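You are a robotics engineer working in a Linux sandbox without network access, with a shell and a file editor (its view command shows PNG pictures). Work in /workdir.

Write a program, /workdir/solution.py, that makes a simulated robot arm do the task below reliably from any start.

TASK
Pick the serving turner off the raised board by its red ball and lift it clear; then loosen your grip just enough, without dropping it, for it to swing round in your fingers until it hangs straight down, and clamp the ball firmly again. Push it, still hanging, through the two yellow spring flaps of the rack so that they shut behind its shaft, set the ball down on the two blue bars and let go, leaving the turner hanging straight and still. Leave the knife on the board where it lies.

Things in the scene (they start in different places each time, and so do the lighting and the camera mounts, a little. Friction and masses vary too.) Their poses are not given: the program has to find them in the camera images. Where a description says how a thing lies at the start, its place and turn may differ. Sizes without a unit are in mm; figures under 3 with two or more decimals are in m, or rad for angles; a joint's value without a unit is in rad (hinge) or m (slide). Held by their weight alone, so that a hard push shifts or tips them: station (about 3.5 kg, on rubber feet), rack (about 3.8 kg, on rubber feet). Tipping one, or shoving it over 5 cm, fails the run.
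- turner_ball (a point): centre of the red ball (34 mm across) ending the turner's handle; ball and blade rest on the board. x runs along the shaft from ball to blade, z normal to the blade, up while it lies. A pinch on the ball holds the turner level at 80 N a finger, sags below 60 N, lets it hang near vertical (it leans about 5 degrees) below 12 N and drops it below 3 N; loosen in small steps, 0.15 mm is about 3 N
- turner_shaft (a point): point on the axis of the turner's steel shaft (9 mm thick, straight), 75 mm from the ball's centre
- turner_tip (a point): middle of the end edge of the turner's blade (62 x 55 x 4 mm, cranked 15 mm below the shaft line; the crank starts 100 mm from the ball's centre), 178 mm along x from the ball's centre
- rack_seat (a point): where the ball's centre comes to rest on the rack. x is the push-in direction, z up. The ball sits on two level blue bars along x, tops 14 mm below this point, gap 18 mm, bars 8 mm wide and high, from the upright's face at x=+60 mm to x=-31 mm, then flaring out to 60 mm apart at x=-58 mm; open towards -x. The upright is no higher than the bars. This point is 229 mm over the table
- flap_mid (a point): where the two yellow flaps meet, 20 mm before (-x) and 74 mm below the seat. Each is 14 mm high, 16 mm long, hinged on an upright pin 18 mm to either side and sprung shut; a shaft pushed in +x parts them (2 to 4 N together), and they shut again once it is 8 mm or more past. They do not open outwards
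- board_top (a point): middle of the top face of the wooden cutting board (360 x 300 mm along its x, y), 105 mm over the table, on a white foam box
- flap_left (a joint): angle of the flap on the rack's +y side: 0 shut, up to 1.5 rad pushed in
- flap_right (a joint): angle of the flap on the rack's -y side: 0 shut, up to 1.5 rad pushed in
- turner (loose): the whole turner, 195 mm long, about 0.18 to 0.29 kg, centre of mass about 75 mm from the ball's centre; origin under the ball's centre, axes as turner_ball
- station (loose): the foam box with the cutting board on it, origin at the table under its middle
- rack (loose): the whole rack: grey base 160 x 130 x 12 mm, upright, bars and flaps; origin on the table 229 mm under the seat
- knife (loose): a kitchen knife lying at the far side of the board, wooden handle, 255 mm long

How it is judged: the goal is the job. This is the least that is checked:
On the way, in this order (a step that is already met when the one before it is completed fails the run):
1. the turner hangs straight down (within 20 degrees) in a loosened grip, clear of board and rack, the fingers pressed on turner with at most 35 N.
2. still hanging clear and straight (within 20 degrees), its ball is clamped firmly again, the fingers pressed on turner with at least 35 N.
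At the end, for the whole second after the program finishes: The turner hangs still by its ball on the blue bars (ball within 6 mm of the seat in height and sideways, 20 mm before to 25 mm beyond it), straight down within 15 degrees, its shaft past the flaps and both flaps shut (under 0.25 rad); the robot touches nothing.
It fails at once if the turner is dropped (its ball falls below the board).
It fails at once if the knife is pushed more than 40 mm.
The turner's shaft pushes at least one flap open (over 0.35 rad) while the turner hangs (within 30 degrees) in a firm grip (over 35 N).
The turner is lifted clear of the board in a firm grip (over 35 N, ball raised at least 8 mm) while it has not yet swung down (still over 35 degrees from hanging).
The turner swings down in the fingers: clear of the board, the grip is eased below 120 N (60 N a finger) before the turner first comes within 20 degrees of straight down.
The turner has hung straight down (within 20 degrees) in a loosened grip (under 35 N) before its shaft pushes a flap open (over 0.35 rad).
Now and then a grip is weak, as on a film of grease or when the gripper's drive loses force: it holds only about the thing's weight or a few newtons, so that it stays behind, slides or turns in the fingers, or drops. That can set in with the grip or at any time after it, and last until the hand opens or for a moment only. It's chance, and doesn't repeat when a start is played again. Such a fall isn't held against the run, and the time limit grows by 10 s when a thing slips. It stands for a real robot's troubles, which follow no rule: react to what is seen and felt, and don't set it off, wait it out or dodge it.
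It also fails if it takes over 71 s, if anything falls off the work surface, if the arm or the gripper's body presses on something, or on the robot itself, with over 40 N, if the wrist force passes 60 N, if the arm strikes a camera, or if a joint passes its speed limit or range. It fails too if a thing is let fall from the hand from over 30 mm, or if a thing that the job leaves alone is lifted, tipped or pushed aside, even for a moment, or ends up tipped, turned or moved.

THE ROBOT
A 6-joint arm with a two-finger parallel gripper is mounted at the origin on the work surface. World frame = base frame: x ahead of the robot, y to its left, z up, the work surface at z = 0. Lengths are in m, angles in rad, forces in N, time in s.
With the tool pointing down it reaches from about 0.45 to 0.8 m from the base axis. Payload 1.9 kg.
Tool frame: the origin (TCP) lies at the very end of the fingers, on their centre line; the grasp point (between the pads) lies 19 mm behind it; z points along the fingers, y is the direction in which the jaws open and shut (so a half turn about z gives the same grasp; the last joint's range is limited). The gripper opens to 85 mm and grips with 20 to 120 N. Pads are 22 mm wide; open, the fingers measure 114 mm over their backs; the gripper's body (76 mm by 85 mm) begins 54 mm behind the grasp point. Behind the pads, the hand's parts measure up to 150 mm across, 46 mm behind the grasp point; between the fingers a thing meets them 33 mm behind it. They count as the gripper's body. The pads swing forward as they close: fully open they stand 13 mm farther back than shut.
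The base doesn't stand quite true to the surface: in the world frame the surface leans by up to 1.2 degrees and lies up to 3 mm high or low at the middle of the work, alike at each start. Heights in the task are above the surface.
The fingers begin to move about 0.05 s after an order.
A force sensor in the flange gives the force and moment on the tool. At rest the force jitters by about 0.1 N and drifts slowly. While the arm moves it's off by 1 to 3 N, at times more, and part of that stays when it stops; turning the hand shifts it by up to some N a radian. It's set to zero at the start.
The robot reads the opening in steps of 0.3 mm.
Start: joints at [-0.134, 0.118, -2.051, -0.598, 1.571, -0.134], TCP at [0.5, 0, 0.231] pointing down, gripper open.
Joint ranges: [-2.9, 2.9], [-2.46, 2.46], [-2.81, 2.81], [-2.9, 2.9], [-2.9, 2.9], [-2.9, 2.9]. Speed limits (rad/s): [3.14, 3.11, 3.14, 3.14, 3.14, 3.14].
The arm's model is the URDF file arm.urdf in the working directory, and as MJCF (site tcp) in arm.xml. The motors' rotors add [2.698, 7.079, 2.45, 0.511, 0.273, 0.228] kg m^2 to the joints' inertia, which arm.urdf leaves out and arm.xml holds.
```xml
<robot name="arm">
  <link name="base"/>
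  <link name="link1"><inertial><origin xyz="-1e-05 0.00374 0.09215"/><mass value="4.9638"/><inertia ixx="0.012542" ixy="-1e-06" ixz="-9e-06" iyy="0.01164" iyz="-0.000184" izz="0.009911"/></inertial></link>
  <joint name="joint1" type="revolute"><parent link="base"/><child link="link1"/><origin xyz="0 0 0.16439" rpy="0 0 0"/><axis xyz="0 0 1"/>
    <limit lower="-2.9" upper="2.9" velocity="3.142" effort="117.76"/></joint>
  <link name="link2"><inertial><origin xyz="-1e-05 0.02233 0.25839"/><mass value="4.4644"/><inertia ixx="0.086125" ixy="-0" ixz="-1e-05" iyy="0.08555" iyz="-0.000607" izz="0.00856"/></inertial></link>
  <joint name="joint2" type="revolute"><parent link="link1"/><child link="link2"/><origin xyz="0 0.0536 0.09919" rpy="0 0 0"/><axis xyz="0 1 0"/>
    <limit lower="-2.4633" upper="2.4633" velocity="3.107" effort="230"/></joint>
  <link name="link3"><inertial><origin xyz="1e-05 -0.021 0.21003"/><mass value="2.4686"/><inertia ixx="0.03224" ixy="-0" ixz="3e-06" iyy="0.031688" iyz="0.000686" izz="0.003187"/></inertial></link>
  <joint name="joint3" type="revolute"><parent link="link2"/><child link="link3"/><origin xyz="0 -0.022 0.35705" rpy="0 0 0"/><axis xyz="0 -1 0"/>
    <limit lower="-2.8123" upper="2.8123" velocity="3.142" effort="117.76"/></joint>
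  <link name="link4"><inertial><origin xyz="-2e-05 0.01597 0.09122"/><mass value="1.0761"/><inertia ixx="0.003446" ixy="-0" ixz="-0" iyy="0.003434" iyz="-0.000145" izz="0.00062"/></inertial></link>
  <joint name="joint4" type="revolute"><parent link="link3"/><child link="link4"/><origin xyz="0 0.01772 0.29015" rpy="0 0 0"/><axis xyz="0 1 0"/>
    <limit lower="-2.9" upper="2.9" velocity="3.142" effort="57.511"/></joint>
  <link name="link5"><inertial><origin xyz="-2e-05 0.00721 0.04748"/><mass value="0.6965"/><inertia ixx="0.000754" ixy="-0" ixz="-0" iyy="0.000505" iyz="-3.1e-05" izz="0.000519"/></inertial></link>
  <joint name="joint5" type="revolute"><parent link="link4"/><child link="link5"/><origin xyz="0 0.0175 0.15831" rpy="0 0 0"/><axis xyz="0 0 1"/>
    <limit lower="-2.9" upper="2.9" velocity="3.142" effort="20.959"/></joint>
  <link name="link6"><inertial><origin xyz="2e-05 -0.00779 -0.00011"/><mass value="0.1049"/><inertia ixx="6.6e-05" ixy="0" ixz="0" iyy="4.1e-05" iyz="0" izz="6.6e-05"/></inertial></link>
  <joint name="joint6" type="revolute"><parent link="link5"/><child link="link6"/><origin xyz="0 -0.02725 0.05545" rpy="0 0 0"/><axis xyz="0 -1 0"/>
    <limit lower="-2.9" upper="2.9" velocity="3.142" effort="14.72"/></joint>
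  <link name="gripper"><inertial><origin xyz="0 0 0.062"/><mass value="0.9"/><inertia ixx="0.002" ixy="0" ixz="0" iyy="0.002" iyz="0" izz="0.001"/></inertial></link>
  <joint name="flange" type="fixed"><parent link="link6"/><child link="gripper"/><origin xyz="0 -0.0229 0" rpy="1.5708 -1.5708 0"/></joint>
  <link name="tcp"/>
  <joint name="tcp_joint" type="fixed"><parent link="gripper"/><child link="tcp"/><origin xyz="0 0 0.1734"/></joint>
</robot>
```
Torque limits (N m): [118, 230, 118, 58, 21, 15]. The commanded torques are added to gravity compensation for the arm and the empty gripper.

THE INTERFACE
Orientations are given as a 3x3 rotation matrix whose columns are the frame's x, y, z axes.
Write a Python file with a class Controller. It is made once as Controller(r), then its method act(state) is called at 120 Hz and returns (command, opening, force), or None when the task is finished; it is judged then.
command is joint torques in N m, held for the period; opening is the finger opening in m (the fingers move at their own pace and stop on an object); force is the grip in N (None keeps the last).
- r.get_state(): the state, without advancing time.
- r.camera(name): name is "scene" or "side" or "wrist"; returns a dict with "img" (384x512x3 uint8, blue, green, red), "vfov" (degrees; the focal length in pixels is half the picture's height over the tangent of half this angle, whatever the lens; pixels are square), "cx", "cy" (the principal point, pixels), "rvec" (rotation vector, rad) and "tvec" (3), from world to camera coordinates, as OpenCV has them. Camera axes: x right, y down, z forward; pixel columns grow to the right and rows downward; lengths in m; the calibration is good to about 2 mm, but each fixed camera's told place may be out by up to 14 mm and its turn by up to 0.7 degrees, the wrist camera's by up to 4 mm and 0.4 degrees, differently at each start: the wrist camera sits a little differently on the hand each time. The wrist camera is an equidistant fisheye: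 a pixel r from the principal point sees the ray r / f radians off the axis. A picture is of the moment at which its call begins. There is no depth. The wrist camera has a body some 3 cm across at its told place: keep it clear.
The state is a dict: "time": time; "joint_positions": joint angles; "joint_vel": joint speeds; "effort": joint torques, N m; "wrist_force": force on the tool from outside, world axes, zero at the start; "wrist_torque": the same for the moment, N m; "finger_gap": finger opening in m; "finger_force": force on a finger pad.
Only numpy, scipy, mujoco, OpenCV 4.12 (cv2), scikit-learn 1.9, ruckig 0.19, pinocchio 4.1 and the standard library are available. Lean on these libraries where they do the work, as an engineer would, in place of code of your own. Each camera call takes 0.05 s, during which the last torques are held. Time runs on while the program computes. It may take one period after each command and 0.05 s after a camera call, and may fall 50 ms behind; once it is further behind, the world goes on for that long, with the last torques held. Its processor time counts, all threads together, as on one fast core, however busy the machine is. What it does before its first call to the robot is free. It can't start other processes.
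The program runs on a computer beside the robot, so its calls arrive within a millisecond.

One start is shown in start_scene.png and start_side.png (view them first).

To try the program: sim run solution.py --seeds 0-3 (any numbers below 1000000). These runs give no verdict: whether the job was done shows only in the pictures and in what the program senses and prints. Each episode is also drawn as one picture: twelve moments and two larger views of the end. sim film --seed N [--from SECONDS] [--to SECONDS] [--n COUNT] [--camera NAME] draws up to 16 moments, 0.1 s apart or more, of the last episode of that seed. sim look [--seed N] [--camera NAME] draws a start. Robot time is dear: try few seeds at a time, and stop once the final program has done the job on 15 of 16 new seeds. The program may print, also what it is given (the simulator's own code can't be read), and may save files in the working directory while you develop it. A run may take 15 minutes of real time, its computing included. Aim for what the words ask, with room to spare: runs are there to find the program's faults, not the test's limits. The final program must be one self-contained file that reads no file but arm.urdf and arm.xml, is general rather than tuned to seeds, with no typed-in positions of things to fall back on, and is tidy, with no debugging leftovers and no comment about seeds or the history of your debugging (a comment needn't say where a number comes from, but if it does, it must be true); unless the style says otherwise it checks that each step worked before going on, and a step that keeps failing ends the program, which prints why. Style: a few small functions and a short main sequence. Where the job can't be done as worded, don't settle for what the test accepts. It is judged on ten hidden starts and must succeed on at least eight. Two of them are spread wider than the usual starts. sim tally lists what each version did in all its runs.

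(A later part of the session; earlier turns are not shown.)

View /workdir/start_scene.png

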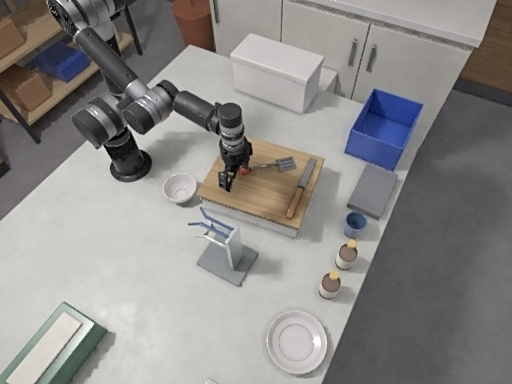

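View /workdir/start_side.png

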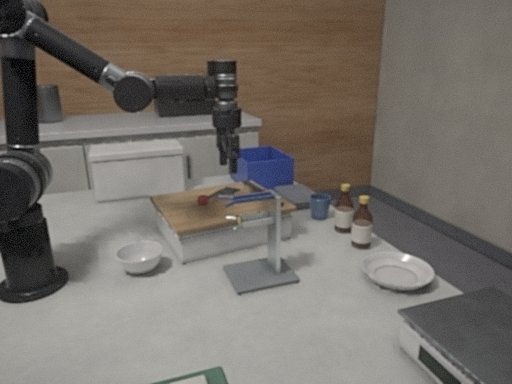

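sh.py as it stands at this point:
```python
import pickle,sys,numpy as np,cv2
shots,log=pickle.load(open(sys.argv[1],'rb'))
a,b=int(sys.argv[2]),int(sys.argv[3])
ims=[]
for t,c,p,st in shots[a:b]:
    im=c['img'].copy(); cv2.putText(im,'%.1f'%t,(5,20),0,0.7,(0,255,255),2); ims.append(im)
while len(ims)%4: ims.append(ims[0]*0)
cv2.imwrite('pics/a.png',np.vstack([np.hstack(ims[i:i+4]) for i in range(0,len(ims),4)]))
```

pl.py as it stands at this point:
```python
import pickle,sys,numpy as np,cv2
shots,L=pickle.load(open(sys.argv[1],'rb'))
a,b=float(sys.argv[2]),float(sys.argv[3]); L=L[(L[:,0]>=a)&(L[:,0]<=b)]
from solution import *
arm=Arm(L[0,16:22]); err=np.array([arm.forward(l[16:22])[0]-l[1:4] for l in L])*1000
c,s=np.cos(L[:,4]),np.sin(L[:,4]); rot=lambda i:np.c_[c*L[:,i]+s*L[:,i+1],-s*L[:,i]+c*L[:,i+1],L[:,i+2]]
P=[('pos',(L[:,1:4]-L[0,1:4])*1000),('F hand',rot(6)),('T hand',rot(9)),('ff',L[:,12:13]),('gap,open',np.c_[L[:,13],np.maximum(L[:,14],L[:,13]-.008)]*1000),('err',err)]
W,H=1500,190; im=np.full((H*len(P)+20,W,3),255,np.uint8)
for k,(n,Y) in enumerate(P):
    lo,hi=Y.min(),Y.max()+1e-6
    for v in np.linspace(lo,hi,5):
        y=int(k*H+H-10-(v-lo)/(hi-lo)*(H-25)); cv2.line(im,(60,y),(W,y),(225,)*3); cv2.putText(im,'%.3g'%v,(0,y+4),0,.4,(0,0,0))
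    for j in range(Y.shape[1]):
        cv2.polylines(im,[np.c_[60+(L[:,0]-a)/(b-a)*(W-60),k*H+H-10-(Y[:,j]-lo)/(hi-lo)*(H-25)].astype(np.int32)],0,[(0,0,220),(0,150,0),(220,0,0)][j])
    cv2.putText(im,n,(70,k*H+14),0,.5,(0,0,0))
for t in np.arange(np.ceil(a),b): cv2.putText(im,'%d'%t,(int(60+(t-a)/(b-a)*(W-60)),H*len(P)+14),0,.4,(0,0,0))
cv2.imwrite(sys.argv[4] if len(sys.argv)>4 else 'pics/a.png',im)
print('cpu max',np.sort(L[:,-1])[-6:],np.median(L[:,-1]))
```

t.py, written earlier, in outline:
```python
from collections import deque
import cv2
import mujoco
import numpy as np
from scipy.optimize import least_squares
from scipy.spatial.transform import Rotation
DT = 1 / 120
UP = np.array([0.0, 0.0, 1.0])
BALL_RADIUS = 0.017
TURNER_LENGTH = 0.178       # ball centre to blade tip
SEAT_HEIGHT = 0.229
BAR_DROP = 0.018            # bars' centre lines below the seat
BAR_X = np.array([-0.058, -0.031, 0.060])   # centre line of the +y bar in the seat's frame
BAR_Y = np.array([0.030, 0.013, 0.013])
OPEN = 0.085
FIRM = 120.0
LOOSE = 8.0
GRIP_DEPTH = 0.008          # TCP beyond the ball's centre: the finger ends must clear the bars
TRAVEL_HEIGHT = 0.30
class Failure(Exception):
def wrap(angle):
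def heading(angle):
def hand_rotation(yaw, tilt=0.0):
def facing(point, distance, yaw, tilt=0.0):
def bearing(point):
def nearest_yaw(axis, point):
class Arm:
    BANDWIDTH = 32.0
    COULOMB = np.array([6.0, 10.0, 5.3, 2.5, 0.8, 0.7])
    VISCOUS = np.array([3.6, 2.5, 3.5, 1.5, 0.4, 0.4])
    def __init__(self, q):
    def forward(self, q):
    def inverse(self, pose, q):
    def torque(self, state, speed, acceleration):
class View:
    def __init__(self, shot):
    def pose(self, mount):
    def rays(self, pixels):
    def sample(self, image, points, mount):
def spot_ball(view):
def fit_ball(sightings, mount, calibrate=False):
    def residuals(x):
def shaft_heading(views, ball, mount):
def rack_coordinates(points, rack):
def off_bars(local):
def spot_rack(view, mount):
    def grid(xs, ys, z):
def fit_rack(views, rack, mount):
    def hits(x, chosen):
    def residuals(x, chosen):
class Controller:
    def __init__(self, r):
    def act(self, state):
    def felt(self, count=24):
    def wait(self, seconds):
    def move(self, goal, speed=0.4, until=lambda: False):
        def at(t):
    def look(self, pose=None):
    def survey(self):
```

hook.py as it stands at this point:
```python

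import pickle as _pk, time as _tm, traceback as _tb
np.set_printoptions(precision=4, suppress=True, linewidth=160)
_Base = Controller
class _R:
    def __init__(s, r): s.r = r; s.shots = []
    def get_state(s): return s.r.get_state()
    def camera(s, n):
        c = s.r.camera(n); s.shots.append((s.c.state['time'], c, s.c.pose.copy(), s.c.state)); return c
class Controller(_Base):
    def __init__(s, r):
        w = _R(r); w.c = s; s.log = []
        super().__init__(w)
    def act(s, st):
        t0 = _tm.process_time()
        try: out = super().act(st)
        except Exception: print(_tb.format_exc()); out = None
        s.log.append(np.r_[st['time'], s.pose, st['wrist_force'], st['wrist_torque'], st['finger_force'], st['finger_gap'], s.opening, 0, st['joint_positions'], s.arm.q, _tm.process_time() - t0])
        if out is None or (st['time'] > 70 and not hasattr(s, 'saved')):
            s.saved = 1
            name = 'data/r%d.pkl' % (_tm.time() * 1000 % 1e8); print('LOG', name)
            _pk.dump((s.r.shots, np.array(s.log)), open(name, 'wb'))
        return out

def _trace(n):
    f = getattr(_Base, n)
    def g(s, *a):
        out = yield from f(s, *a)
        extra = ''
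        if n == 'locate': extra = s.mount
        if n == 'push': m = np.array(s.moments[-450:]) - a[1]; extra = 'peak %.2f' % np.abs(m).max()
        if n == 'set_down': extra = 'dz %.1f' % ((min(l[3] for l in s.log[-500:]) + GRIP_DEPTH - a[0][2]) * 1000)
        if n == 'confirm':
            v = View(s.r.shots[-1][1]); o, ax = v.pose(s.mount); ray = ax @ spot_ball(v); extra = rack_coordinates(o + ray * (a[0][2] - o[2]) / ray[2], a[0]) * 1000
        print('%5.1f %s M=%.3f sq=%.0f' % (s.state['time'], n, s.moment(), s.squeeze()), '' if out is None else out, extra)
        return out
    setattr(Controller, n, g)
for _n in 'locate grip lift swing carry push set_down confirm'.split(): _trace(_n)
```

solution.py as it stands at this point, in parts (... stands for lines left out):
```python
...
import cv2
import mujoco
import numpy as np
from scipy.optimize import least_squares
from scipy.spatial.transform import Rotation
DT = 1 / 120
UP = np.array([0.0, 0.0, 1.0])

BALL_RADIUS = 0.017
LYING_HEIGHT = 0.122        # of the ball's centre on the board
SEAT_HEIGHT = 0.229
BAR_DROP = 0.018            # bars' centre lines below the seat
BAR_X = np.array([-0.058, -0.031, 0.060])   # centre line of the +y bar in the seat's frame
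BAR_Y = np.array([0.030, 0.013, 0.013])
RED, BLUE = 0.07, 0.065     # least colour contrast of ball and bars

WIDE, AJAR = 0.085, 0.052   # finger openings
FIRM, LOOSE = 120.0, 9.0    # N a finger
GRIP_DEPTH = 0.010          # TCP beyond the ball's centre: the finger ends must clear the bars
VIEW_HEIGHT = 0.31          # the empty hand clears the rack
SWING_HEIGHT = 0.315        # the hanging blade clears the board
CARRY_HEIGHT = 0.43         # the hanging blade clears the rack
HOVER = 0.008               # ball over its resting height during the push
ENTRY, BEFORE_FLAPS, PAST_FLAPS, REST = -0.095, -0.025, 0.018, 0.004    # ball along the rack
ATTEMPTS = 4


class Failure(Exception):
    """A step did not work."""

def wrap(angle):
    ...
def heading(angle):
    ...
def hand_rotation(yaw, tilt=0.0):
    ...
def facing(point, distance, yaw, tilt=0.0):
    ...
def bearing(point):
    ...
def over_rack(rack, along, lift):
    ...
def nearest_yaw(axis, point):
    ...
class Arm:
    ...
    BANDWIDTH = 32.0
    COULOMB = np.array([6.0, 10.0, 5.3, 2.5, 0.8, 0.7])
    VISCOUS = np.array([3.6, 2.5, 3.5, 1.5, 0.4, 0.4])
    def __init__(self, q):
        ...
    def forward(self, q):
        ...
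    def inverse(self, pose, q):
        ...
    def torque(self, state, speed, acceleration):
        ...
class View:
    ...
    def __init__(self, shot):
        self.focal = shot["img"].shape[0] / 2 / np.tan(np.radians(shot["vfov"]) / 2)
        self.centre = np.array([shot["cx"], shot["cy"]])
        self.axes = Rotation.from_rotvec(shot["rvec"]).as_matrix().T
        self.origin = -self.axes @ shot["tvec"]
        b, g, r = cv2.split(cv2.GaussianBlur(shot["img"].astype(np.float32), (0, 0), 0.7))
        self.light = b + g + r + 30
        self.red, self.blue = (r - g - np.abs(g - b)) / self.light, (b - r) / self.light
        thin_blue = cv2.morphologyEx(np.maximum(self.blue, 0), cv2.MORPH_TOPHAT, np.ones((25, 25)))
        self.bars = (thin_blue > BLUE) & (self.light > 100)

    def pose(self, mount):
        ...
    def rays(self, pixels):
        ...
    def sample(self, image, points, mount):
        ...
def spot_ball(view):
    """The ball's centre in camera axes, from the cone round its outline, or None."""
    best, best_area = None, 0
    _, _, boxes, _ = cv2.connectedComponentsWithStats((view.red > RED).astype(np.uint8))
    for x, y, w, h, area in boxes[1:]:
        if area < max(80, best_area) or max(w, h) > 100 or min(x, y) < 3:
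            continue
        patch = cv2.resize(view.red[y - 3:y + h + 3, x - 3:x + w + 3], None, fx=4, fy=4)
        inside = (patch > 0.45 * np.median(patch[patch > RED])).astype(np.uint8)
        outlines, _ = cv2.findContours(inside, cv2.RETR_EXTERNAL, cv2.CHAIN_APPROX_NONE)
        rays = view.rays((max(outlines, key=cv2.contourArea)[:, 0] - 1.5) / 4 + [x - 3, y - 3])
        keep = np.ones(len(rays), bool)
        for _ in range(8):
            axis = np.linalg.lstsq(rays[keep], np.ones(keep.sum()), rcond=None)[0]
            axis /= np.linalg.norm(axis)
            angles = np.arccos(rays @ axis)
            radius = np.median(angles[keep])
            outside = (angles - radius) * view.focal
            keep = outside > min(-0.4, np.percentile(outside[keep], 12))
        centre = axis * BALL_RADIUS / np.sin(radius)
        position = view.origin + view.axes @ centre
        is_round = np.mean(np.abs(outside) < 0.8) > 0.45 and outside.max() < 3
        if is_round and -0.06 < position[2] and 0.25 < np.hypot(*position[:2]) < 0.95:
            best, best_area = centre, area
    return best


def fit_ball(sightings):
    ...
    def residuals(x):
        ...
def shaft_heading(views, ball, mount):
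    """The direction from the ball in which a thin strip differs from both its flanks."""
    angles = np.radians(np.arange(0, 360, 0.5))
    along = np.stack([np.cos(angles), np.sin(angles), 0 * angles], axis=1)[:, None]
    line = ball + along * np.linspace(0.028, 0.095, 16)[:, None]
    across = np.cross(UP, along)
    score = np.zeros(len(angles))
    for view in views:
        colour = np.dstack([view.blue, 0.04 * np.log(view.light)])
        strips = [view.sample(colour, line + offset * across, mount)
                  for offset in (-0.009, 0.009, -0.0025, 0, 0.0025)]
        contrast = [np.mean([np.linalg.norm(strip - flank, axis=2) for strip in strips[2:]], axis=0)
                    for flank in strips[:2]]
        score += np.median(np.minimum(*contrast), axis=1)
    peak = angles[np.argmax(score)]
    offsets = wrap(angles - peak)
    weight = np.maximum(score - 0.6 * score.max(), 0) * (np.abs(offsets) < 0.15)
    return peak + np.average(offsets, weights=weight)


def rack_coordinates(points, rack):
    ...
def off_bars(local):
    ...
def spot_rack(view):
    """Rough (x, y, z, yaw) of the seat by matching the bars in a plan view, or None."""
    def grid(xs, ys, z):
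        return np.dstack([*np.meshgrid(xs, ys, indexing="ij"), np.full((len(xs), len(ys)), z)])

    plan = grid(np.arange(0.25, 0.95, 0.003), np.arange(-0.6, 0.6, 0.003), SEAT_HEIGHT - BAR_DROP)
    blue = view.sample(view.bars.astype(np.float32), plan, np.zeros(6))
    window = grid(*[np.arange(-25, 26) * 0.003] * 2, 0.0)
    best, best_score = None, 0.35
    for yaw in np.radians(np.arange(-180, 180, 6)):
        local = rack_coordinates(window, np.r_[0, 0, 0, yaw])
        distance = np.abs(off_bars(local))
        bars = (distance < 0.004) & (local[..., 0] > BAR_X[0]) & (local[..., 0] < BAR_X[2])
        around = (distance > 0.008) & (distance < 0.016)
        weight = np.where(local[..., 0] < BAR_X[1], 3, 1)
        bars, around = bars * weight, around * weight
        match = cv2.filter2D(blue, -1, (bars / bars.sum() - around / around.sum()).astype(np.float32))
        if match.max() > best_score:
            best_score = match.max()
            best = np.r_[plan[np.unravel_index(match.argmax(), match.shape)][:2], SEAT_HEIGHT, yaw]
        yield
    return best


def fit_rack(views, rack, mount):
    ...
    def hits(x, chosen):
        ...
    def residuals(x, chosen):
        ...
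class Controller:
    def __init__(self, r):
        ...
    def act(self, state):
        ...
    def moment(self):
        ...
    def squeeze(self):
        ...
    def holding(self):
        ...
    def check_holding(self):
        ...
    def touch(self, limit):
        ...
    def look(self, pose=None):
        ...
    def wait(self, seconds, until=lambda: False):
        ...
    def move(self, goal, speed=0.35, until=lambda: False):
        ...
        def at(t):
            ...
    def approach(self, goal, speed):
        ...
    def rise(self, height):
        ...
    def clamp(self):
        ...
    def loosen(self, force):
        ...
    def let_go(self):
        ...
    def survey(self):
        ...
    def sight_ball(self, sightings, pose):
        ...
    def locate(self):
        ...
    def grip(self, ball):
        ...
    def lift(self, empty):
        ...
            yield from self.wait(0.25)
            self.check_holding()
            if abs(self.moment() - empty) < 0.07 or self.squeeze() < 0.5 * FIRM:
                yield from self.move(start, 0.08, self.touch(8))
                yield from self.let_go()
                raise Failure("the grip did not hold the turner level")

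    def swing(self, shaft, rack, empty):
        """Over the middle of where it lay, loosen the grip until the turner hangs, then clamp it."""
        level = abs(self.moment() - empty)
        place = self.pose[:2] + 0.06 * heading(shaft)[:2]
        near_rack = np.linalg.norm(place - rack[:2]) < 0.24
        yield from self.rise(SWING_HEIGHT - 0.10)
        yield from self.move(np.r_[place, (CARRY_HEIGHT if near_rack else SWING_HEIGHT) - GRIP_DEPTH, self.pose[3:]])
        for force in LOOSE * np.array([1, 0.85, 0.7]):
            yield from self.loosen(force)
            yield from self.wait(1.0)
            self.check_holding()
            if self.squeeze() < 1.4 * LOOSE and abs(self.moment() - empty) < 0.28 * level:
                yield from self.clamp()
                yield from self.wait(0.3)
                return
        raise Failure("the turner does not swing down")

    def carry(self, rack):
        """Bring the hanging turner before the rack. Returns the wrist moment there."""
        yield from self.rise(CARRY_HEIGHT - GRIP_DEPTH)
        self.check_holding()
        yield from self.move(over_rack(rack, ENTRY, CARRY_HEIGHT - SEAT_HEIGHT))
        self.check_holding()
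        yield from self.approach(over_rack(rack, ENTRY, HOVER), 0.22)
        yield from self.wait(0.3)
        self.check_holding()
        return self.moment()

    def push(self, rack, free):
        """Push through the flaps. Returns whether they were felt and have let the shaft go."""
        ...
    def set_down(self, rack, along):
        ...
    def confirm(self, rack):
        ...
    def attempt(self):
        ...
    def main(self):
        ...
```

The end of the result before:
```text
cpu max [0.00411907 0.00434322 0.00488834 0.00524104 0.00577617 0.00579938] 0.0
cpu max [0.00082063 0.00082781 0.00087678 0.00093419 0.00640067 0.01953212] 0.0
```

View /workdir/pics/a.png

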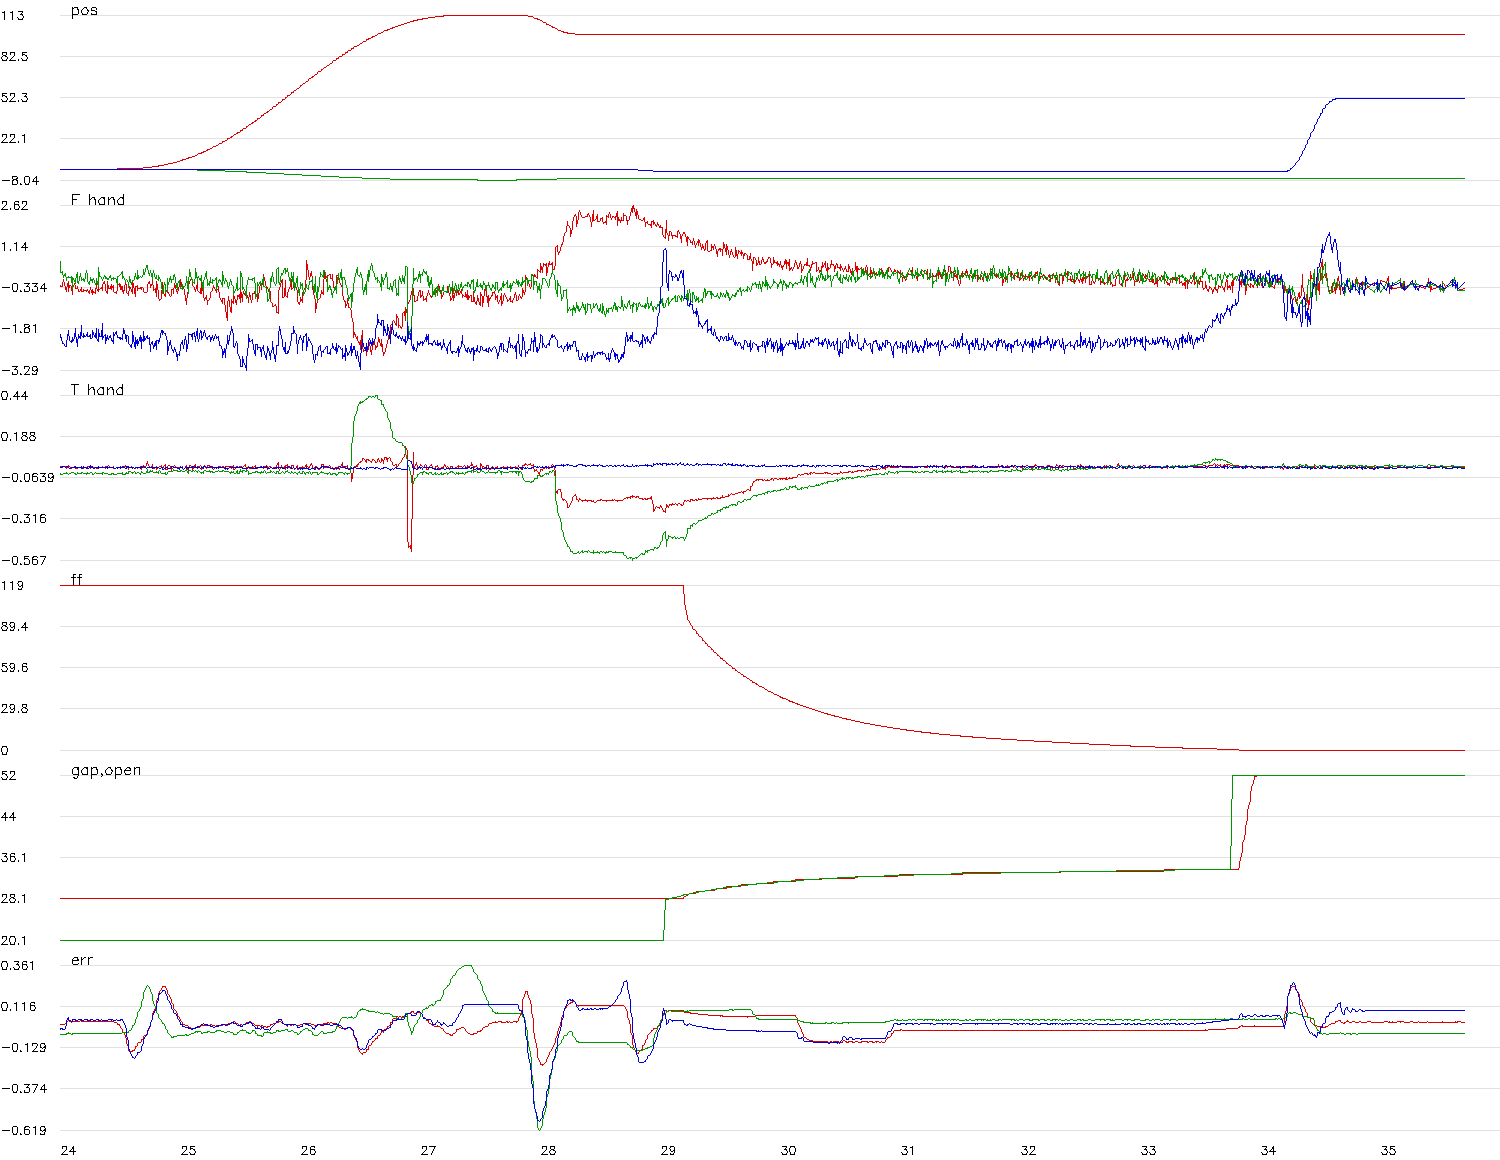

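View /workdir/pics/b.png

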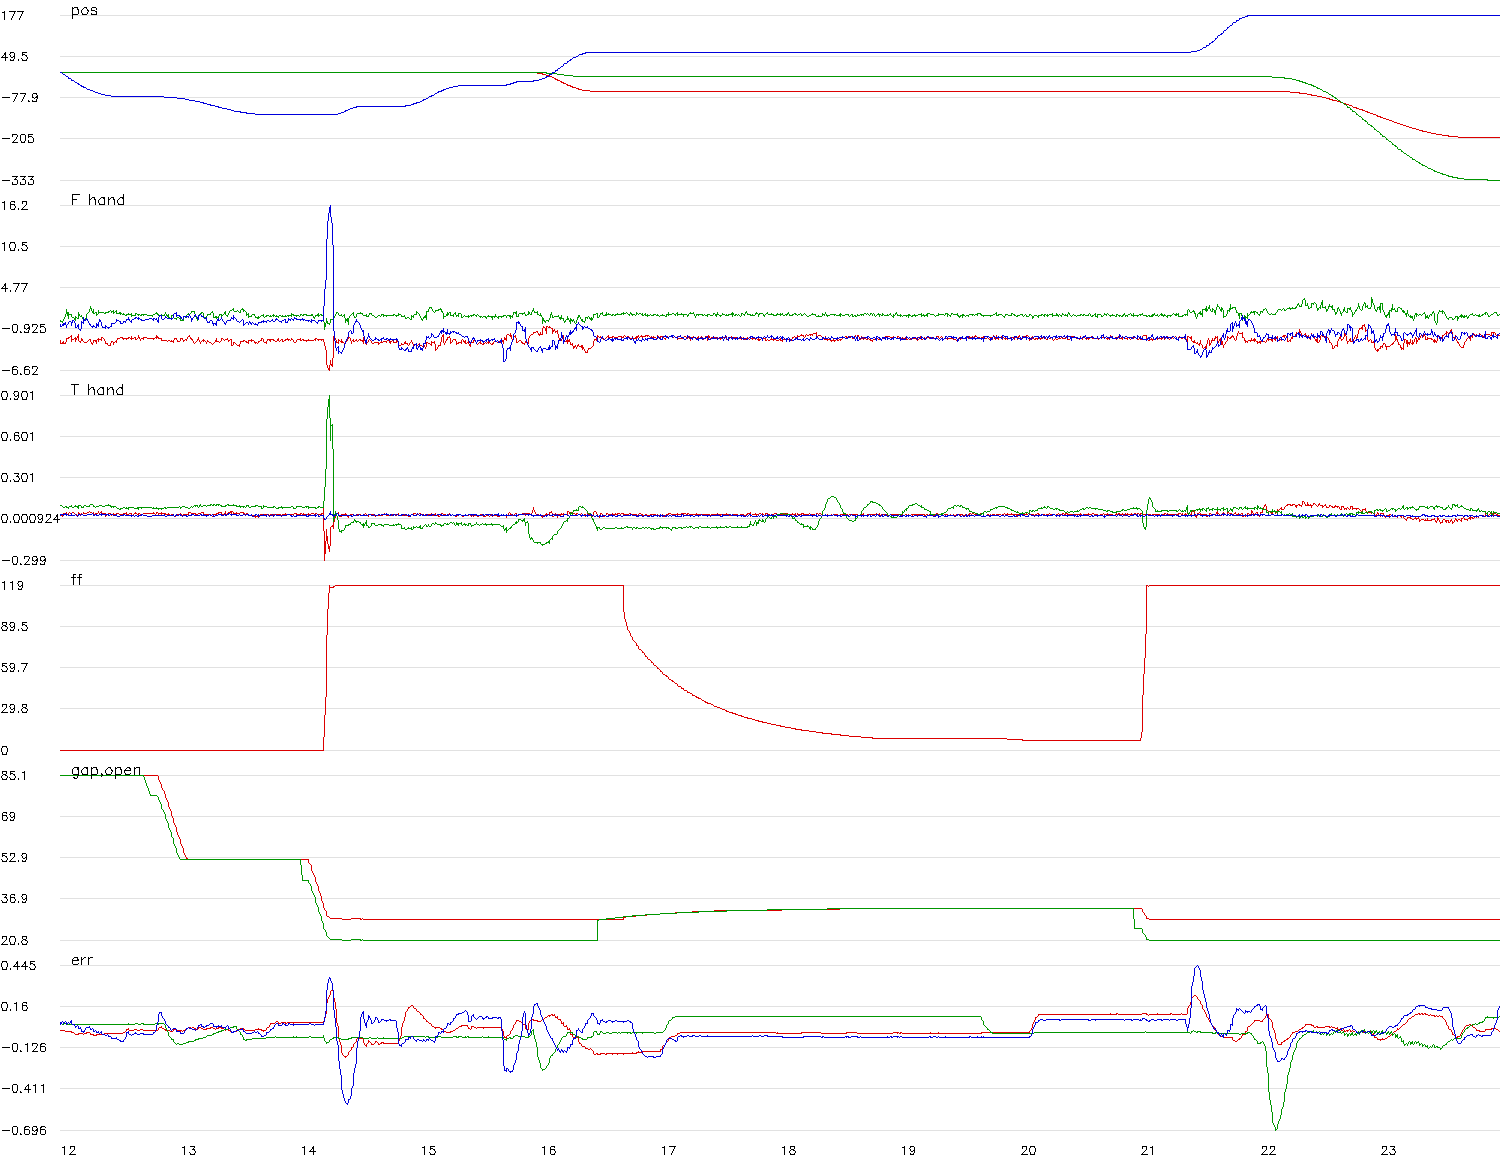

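```bash
cd /workdir; cat > v.py <<'EOF'
import pickle,numpy as np
from solution import *
np.set_printoptions(precision=3,suppress=True,linewidth=150)
for n,rack in (('r14799768',[0.5626,0.1693,0.2297,-0.0731]),('r15198389',[0.5264,-0.2033,0.228,0.1891]),('r15198412',[0.5625,0.1694,0.2298,-0.0712]),('r15197274',[0.5559,-0.2603,0.2287,-0.3605]),('r15198363',[0.5799,0.2351,0.2294,-0.2731])):
    shots,L=pickle.load(open(f'data/{n}.pkl','rb')); rack=np.array(rack)
    P=rack_coordinates(L[:,1:4],rack); M=-np.sin(L[:,4])*L[:,9]+np.cos(L[:,4])*L[:,10]
    i=np.flatnonzero((np.abs(P[:,1])<.002)&(P[:,2]<0.001)&(P[:,0]>-0.07))[0]; m0=M[i-40:i].mean()
    j=i+np.flatnonzero(M[i:]-m0>0.15)[0]; k=j+np.flatnonzero(M[j:]-m0<0.06)[0]
    print(n,'contact',P[j,0]*1e3,'release',P[k,0]*1e3,'min after',(M[k+20:k+400]-m0).min())
    lo=np.flatnonzero((L[:,12]<14)&(L[:,12]>1)&(L[:,0]>16)&(L[:,0]<L[i,0]))
    print('   loose',L[lo[0],0],L[lo[-1],0],L[lo[-1]-10,12], np.array([M[a:a+42].mean() for a in range(lo[0]-42*5,lo[-1]+60,42)]))
EOF
python3 v.py; sim film --seed 1 --from 19 --to 30 --n 12 --camera side
```

```text
r14799768 contact -14.82939607905854 release 2.4122356916798307 min after -0.034164949868352286
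   loose 26.8083 28.7833 7.901831567287445 [-0.17  -0.171 -0.149 -0.085 -0.025 -0.007  0.     0.001  0.    -0.003 -0.004 -0.007]
r15198389 contact -10.577545862152123 release 6.973385521648273 min after -0.10406525271158966
   loose 18.2167 21.0083 7.212620973587036 [-0.067 -0.068 -0.063 -0.049  0.005  0.043  0.059  0.062  0.061  0.063  0.063  0.065  0.063  0.059  0.066]
r15198412 contact -6.792119585635387 release 12.492904414075149 min after -0.5391707455523466
   loose 17.8333 19.4667 8.515591621398926 [-0.154 -0.152 -0.151 -0.091 -0.088 -0.014 -0.011 -0.011 -0.011 -0.016 -0.024 -0.023]
r15197274 contact -12.588075526745408 release 5.319661897966179 min after -0.07763471707454986
   loose 17.7583 19.35 8.495388776063919 [-0.175 -0.175 -0.172 -0.097 -0.1   -0.001 -0.005 -0.003 -0.001 -0.002 -0.015]
r15198363 contact -40.859179301310945 release -23.23763582622518 min after -0.09793418888724806
   loose 19.125 20.7083 8.504055440425873 [0.181 0.178 0.174 0.107 0.111 0.001 0.004 0.002 0.002 0.01  0.016]
picture: /workdir/pics/part_0_1.png
```

View /workdir/pics/part_0_1.png

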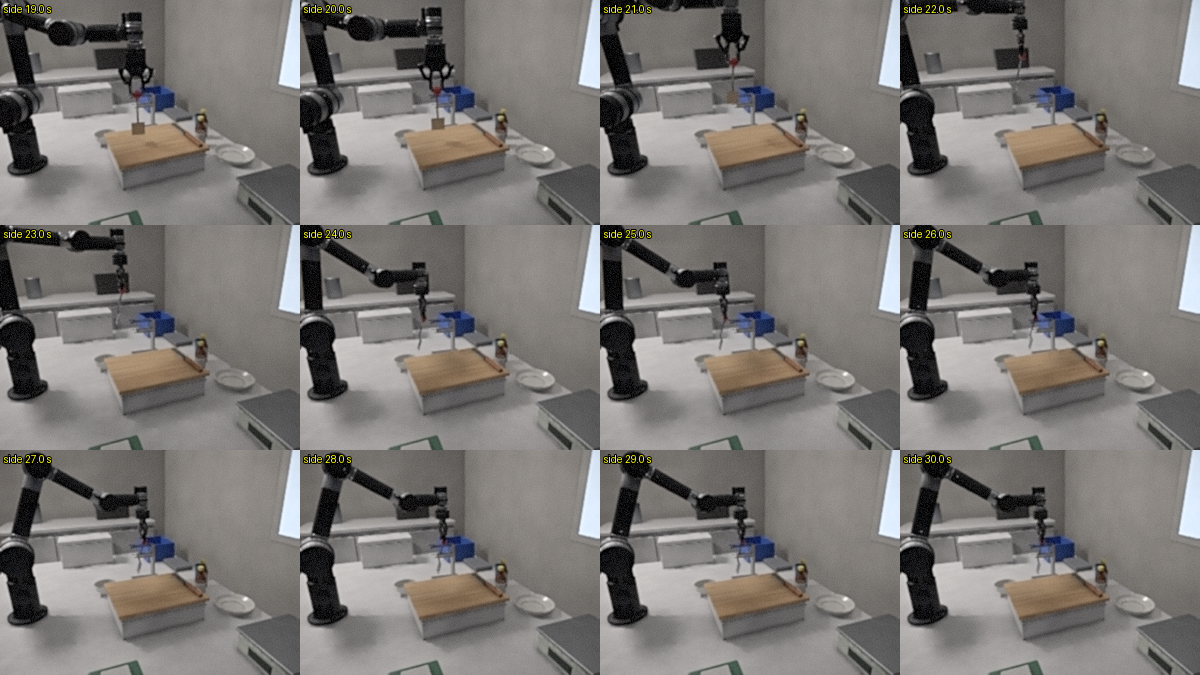

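```bash
cd /workdir; python3 - <<'EOF'
s=open('solution.py').read()
a=s.index("    def swing("); b=s.index("    def carry(")
s=s[:a]+'''    def swing(self, shaft, rack, empty):
        """Over the middle of where it lay, loosen the grip until the turner hangs, then clamp it.

        Friction stops the swing a little short, so the hand is tipped back for it and then
        brought upright, which takes the turner the rest of the way.
        """
        level, yaw = abs(self.moment() - empty), self.pose[3]
        ball = self.pose[:3] + 0.06 * heading(shaft)
        near_rack = np.linalg.norm(ball[:2] - rack[:2]) < 0.24
        ball[2] = CARRY_HEIGHT if near_rack else SWING_HEIGHT
        yield from self.rise(LYING_HEIGHT + 0.05)
        yield from self.move(facing(ball, -GRIP_DEPTH, yaw, SWING_TILT * np.cos(shaft - yaw)))
        for force in (LOOSE, 0.85 * LOOSE, 0.7 * LOOSE):
            yield from self.loosen(force)
            yield from self.wait(0.5)
            yield from self.move(facing(ball, -GRIP_DEPTH, yaw))
            yield from self.wait(0.6)
            self.check_holding()
            if self.squeeze() < 1.5 * LOOSE and abs(self.moment() - empty) < 0.33 * level:
                yield from self.clamp()
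                yield from self.wait(0.3)
                return
        raise Failure("the turner does not swing down")

'''+s[b:]
s=s.replace("120.0, 9.0 ","120.0, 8.0 ").replace("HOVER = 0.008 ","SWING_TILT = 0.17\nHOVER = 0.008 ").replace("0.018, 0.004 ","0.022, 0.005 ")
open('solution.py','w').write(s)
h=open('hook.py').read()
h=h.replace("extra = 'peak %.2f' % np.abs(m).max()","extra = 'peak %.2f' % np.abs(m).max(); k = np.flatnonzero(m > 0.15); extra += ' flaps at %s' % [round(1000 * rack_coordinates(s.log[j - 449][1:4], a[0])[0]) for j in (k[:1].tolist() + k[-1:].tolist()) if j < 449]")
open('hook.py','w').write(h)
EOF
cat solution.py hook.py > dev.py; sim run dev.py --seeds 4-7
```

```text
seed 4: ran (38.58 s)
  peaks (forces smoothed over 0.04 s; joint_speed as a share of its limit): {'wrist_N': 13.18, 'joint_speed': 0.69}
  printed:
     12.8 locate M=0.155 sq=0 (array([0.4601, 0.1911, 0.1212]), np.float64(5.280490840751737), array([ 0.6168, -0.2949,  0.2293, -0.2618])) [ 0.0019  0.0004 -0.0013  0.0003 -0.0018  0.0063]
     14.3 grip M=0.276 sq=100 0.14446813724173108 
     15.8 lift M=0.343 sq=119  
     20.8 swing M=0.110 sq=119  
     25.6 carry M=-0.014 sq=119 -0.013917230863842866 
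     29.1 push M=-0.005 sq=119 True peak 0.50 flaps at [-15, 1]
     36.5 set_down M=0.016 sq=0  dz 0.8
     37.3 confirm M=0.015 sq=0  [-0.4242 -0.1437  0.    ]
    Done: the turner hangs still on the rack.
    LOG data/r15342226.pkl
seed 5: ran (61.93 s)
  peaks (forces smoothed over 0.04 s; joint_speed as a share of its limit): {'wrist_N': 2.16, 'joint_speed': 0.71}
  printed:
    At 14.3 s: too little of the rack's bars is seen.
    At 29.4 s: too little of the rack's bars is seen.
    At 44.6 s: too little of the rack's bars is seen.
    At 59.8 s: too little of the rack's bars is seen.
    Stopped: the job is not done.
    LOG data/r15360948.pkl
seed 6: ran (38.76 s)
  peaks (forces smoothed over 0.04 s; joint_speed as a share of its limit): {'wrist_N': 13.71, 'joint_speed': 0.7}
  printed:
     13.0 locate M=0.057 sq=0 (array([0.3901, 0.2412, 0.1206]), np.float64(0.2818586204084461), array([ 0.4597, -0.154 ,  0.2271, -0.1342])) [-0.     -0.0027  0.0013 -0.0003  0.0017  0.0024]
     14.5 grip M=0.297 sq=100 0.06130633928472069 
     16.0 lift M=0.202 sq=119  
     21.1 swing M=0.027 sq=119  
     25.9 carry M=-0.049 sq=119 -0.04943374749611572 
     29.4 push M=-0.036 sq=119 True peak 0.52 flaps at [-19, -3]
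     36.6 set_down M=-0.033 sq=0  dz 1.7
     37.5 confirm M=-0.036 sq=0  [ 1.194  -0.0002  0.    ]
    Done: the turner hangs still on the rack.
    LOG data/r15341081.pkl
seed 7: ran (38.42 s)
  peaks (forces smoothed over 0.04 s; joint_speed as a share of its limit): {'wrist_N': 11.9, 'joint_speed': 0.71}
  printed:
     12.9 locate M=-0.045 sq=0 (array([ 0.3767, -0.1961,  0.1194]), np.float64(5.671414873682309), array([0.5218, 0.1405, 0.2288, 0.2638])) [ 0.0022 -0.0022 -0.0014 -0.0011  0.0001 -0.0026]
     14.4 grip M=0.106 sq=100 -0.041275869045062544 
     15.9 lift M=0.093 sq=119  
     21.0 swing M=-0.060 sq=119  
     25.5 carry M=-0.022 sq=119 -0.02242304156233831 
     29.0 push M=-0.007 sq=119 True peak 0.51 flaps at [-17, -1]
     36.3 set_down M=0.016 sq=0  dz 1.2
     37.1 confirm M=0.016 sq=0  [1.8939 0.0043 0.    ]
    Done: the turner hangs still on the rack.
    LOG data/r15340746.pkl
seed 4 drawn, picture: /workdir/pics/film_13_4.png
seed 5 drawn, picture: /workdir/pics/film_13_5.png
seed 6 drawn, picture: /workdir/pics/film_13_6.png
seed 7 drawn, picture: /workdir/pics/film_13_7.png
4 run
```

```bash
cd /workdir; python3 sh.py data/r15360948.pkl 0 8; python3 pl.py data/r15342226.pkl 14 23 pics/b.png
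```

View /workdir/pics/a.png

View /workdir/pics/b.png

```text
cpu max [0.00077284 0.00079673 0.00079738 0.00082294 0.00101547 0.00125776] 0.0
```

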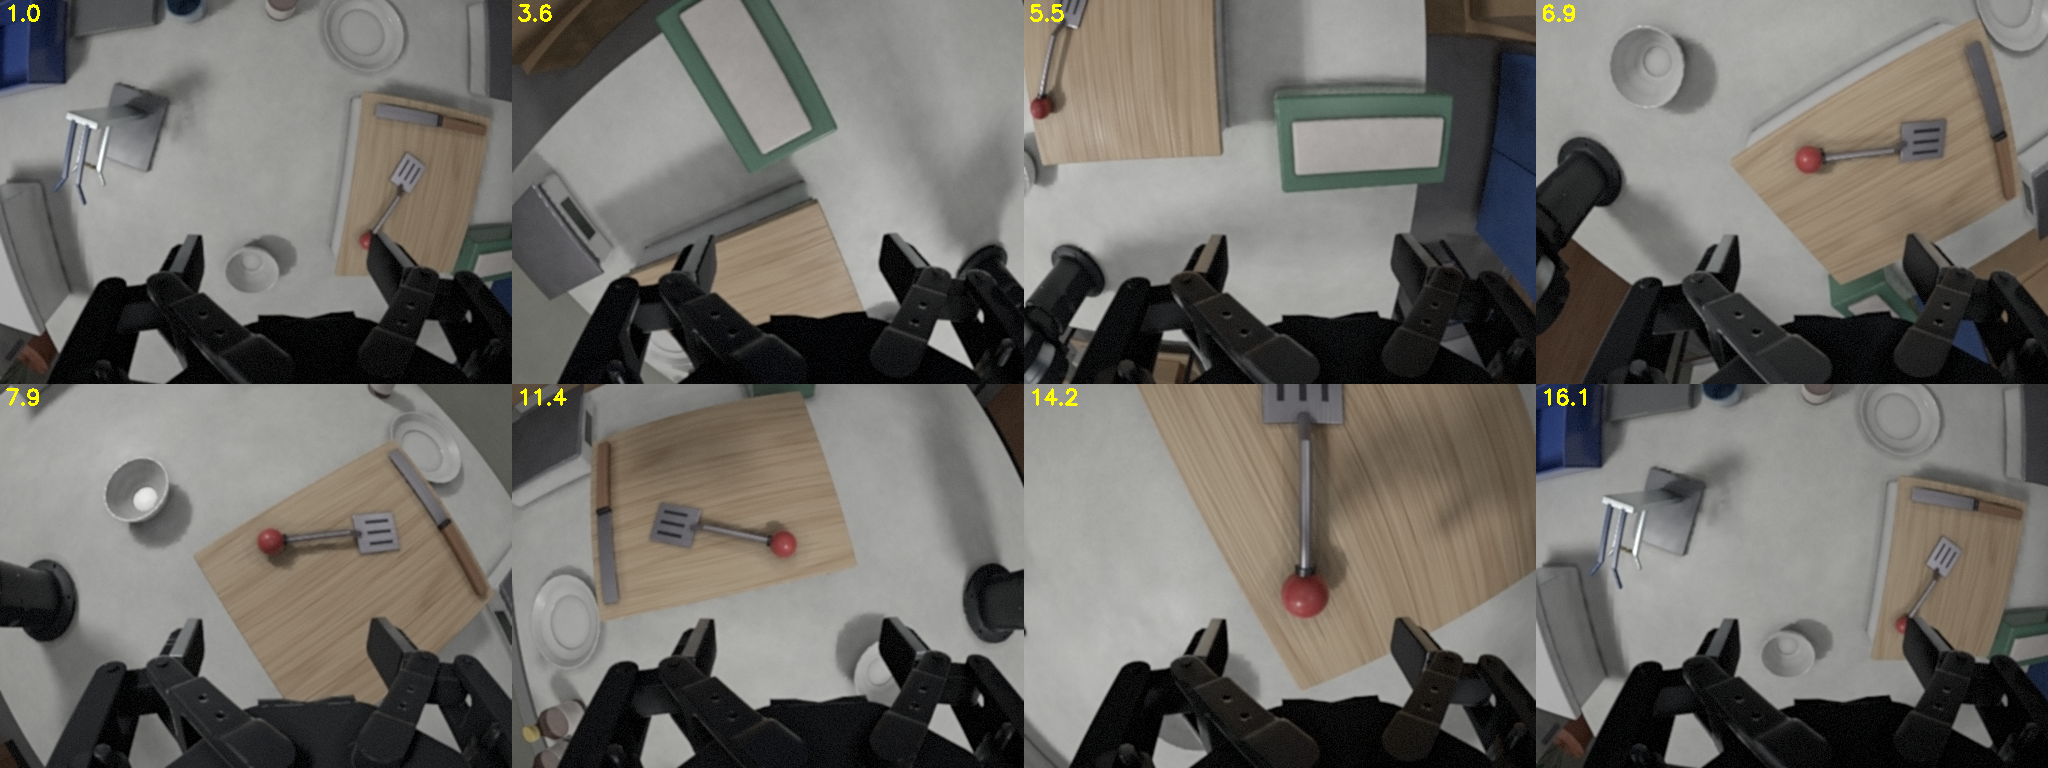

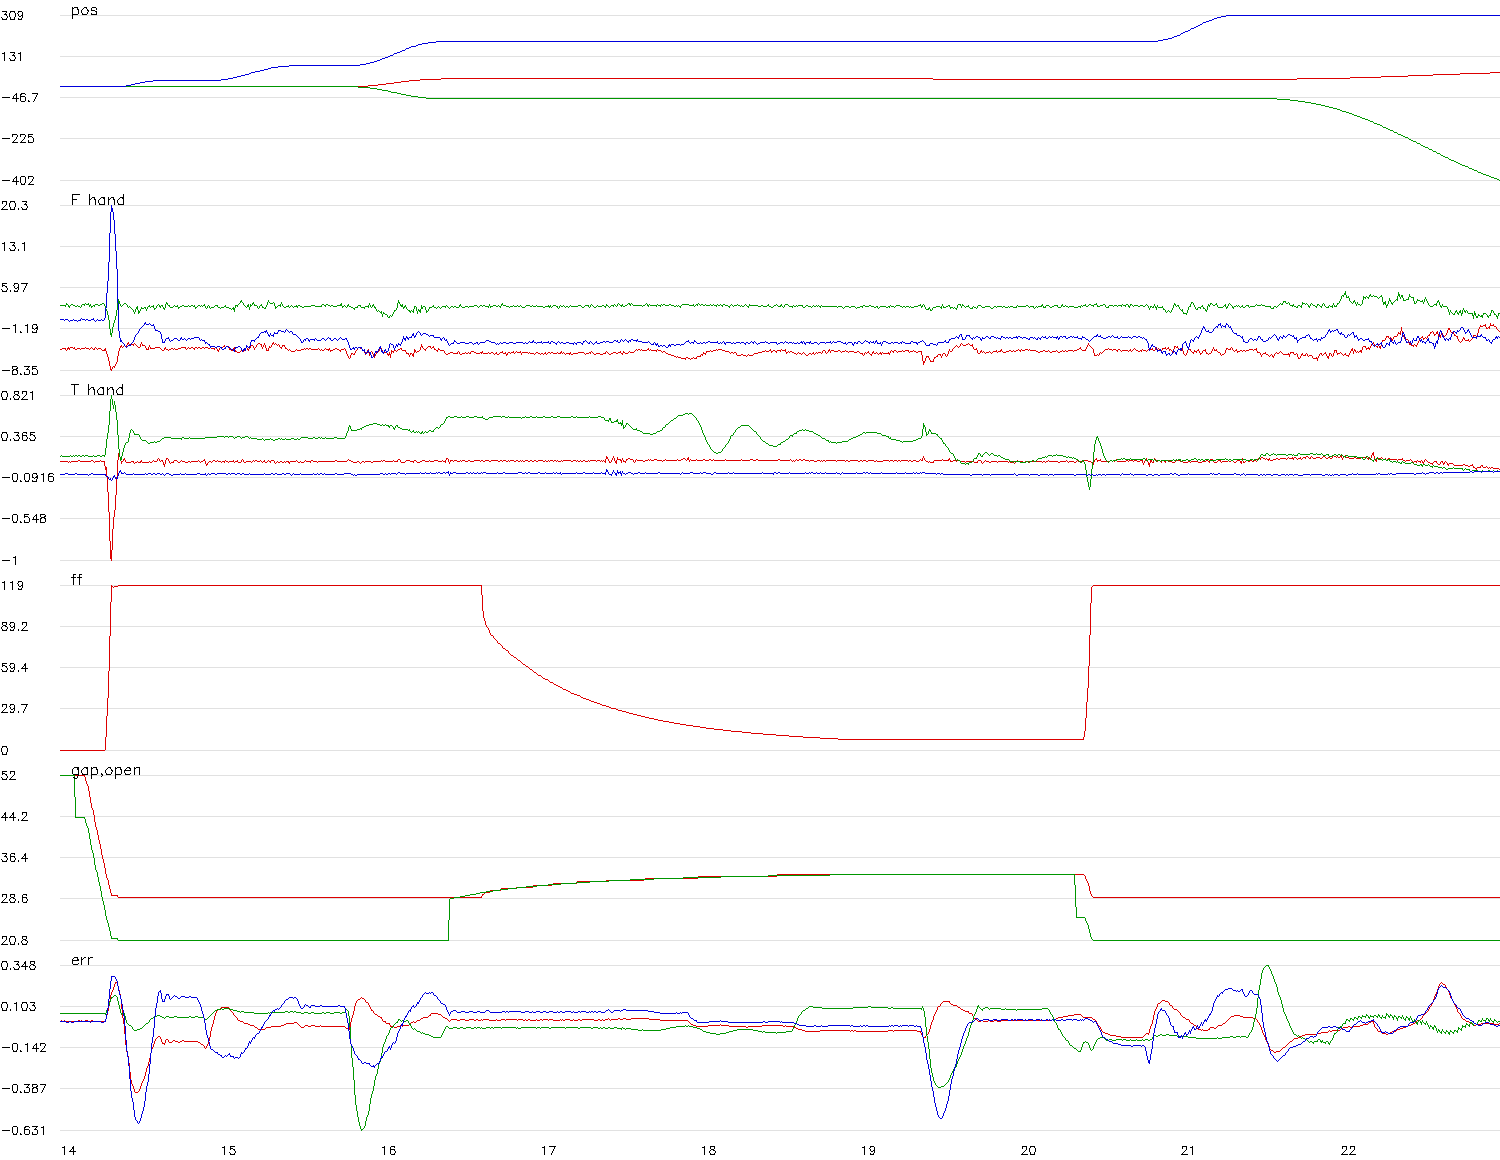

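```bash
cd /workdir; python3 - <<'EOF'
s=open('solution.py').read()
s=s.replace('''        self.red, self.blue = (r - g - np.abs(g - b)) / self.light, (b - r) / self.light
        thin_blue = cv2.morphologyEx(np.maximum(self.blue, 0), cv2.MORPH_TOPHAT, np.ones((25, 25)))
        self.bars = (thin_blue > BLUE) & (self.light > 100)
''','''        self.red = (r - g - np.abs(g - b)) / self.light
        self.warmth = (r - b) / self.light
        blue = np.maximum(b - np.maximum(g, r), 0) / self.light
        self.bars = (cv2.morphologyEx(blue, cv2.MORPH_TOPHAT, np.ones((25, 25))) > BLUE) & (self.light > 100)
''').replace("view.blue, 0.04","view.warmth, 0.04").replace("0.07, 0.065 ","0.07, 0.045 ").replace("SWING_TILT = 0.17","SWING_TILT = 0.12").replace("0.33 * level","0.35 * level")
open('solution.py','w').write(s)
open('t.py','w').write(s.replace("None, 0.35","None, 0.0").replace("        yield\n    return best","        SC.append((match.max(),yaw,*plan[np.unravel_index(match.argmax(), match.shape)][:2]))\n        yield\n    return best")+"\nSC=[]\n")
EOF
cat > v.py <<'EOF'
import pickle,numpy as np,glob
from t import *
np.set_printoptions(precision=3,suppress=True,linewidth=150)
def run(g):
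    try:
        while 1: next(g)
    except StopIteration as e: return e.value
ims=[]
for n in sorted(glob.glob('data/r*.pkl')):
    shots,L=pickle.load(open(n,'rb')); v=View(shots[0][1]); SC.clear(); r=run(spot_rack(v)); S=np.array(SC)
    flip=S[np.abs(wrap(S[:,1]-r[3]))>1.5,0].max()
    v.bars[:]=v.bars; keep=v.bars.copy(); ims.append(cv2.resize(keep.astype(np.uint8)*255,None,fx=.75,fy=.75))
    # score with the true rack blanked out
    o,a=v.pose(np.zeros(6)); px=np.argwhere(keep); d=v.rays(px[:,::-1].astype(float))@a.T; P=o+d*((0.211-o[2])/d[:,2])[:,None]
    k=px[np.linalg.norm(P[:,:2]-r[:2],axis=1)<0.1]; v.bars[k[:,0],k[:,1]]=0; SC.clear(); run(spot_rack(v))
    im=cv2.GaussianBlur(shots[0][1]['img'].astype(np.float32),(0,0),.7)[k[:,0],k[:,1]]
    print(n,r,'score %.2f flip %.2f other %.2f'%(S[:,0].max(),flip,np.array(SC)[:,0].max()),np.median(im,0),np.percentile((im[:,0]-im[:,1])/(im.sum(1)+30),80))
while len(ims)%4: ims.append(ims[0]*0)
cv2.imwrite('pics/a.png',np.vstack([np.hstack(ims[i:i+4]) for i in range(0,len(ims),4)]))
EOF
python3 v.py
```

View /workdir/pics/a.png

```text
data/r14796397.pkl [ 0.523 -0.201  0.229  0.209] score 0.85 flip 0.56 other 0.39 [109.608  86.397  76.508] 0.086405784
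data/r14799768.pkl [ 0.559  0.174  0.229 -0.105] score 0.69 flip 0.50 other 0.39 [118.901  94.139  84.896] 0.08197083
data/r15197274.pkl [ 0.553 -0.258  0.229 -0.314] score 0.78 flip 0.57 other 0.45 [93.766 72.692 64.197] 0.09241515
data/r15198363.pkl [ 0.58   0.24   0.229 -0.209] score 0.76 flip 0.56 other 0.40 [97.863 73.642 63.27 ] 0.09616036
data/r15198389.pkl [ 0.523 -0.201  0.229  0.209] score 0.85 flip 0.55 other 0.40 [109.801  86.622  76.616] 0.08626752
data/r15198412.pkl [ 0.559  0.174  0.229 -0.105] score 0.70 flip 0.50 other 0.35 [118.961  93.99   84.383] 0.08153658
data/r15340746.pkl [0.52  0.144 0.229 0.314] score 0.72 flip 0.53 other 0.42 [97.806 77.321 67.464] 0.084129736
data/r15341081.pkl [ 0.466 -0.156  0.229 -0.105] score 0.54 flip 0.46 other 0.39 [92.537 73.379 65.188] 0.08043297
data/r15342226.pkl [ 0.619 -0.291  0.229 -0.314] score 0.72 flip 0.58 other 0.43 [103.723  82.637  74.821] 0.077764764
data/r15360948.pkl [ 0.28  -0.528  0.229 -2.409] score 0.39 flip 0.36 other 0.33 [55.128 33.952 23.923] 0.15586303
```

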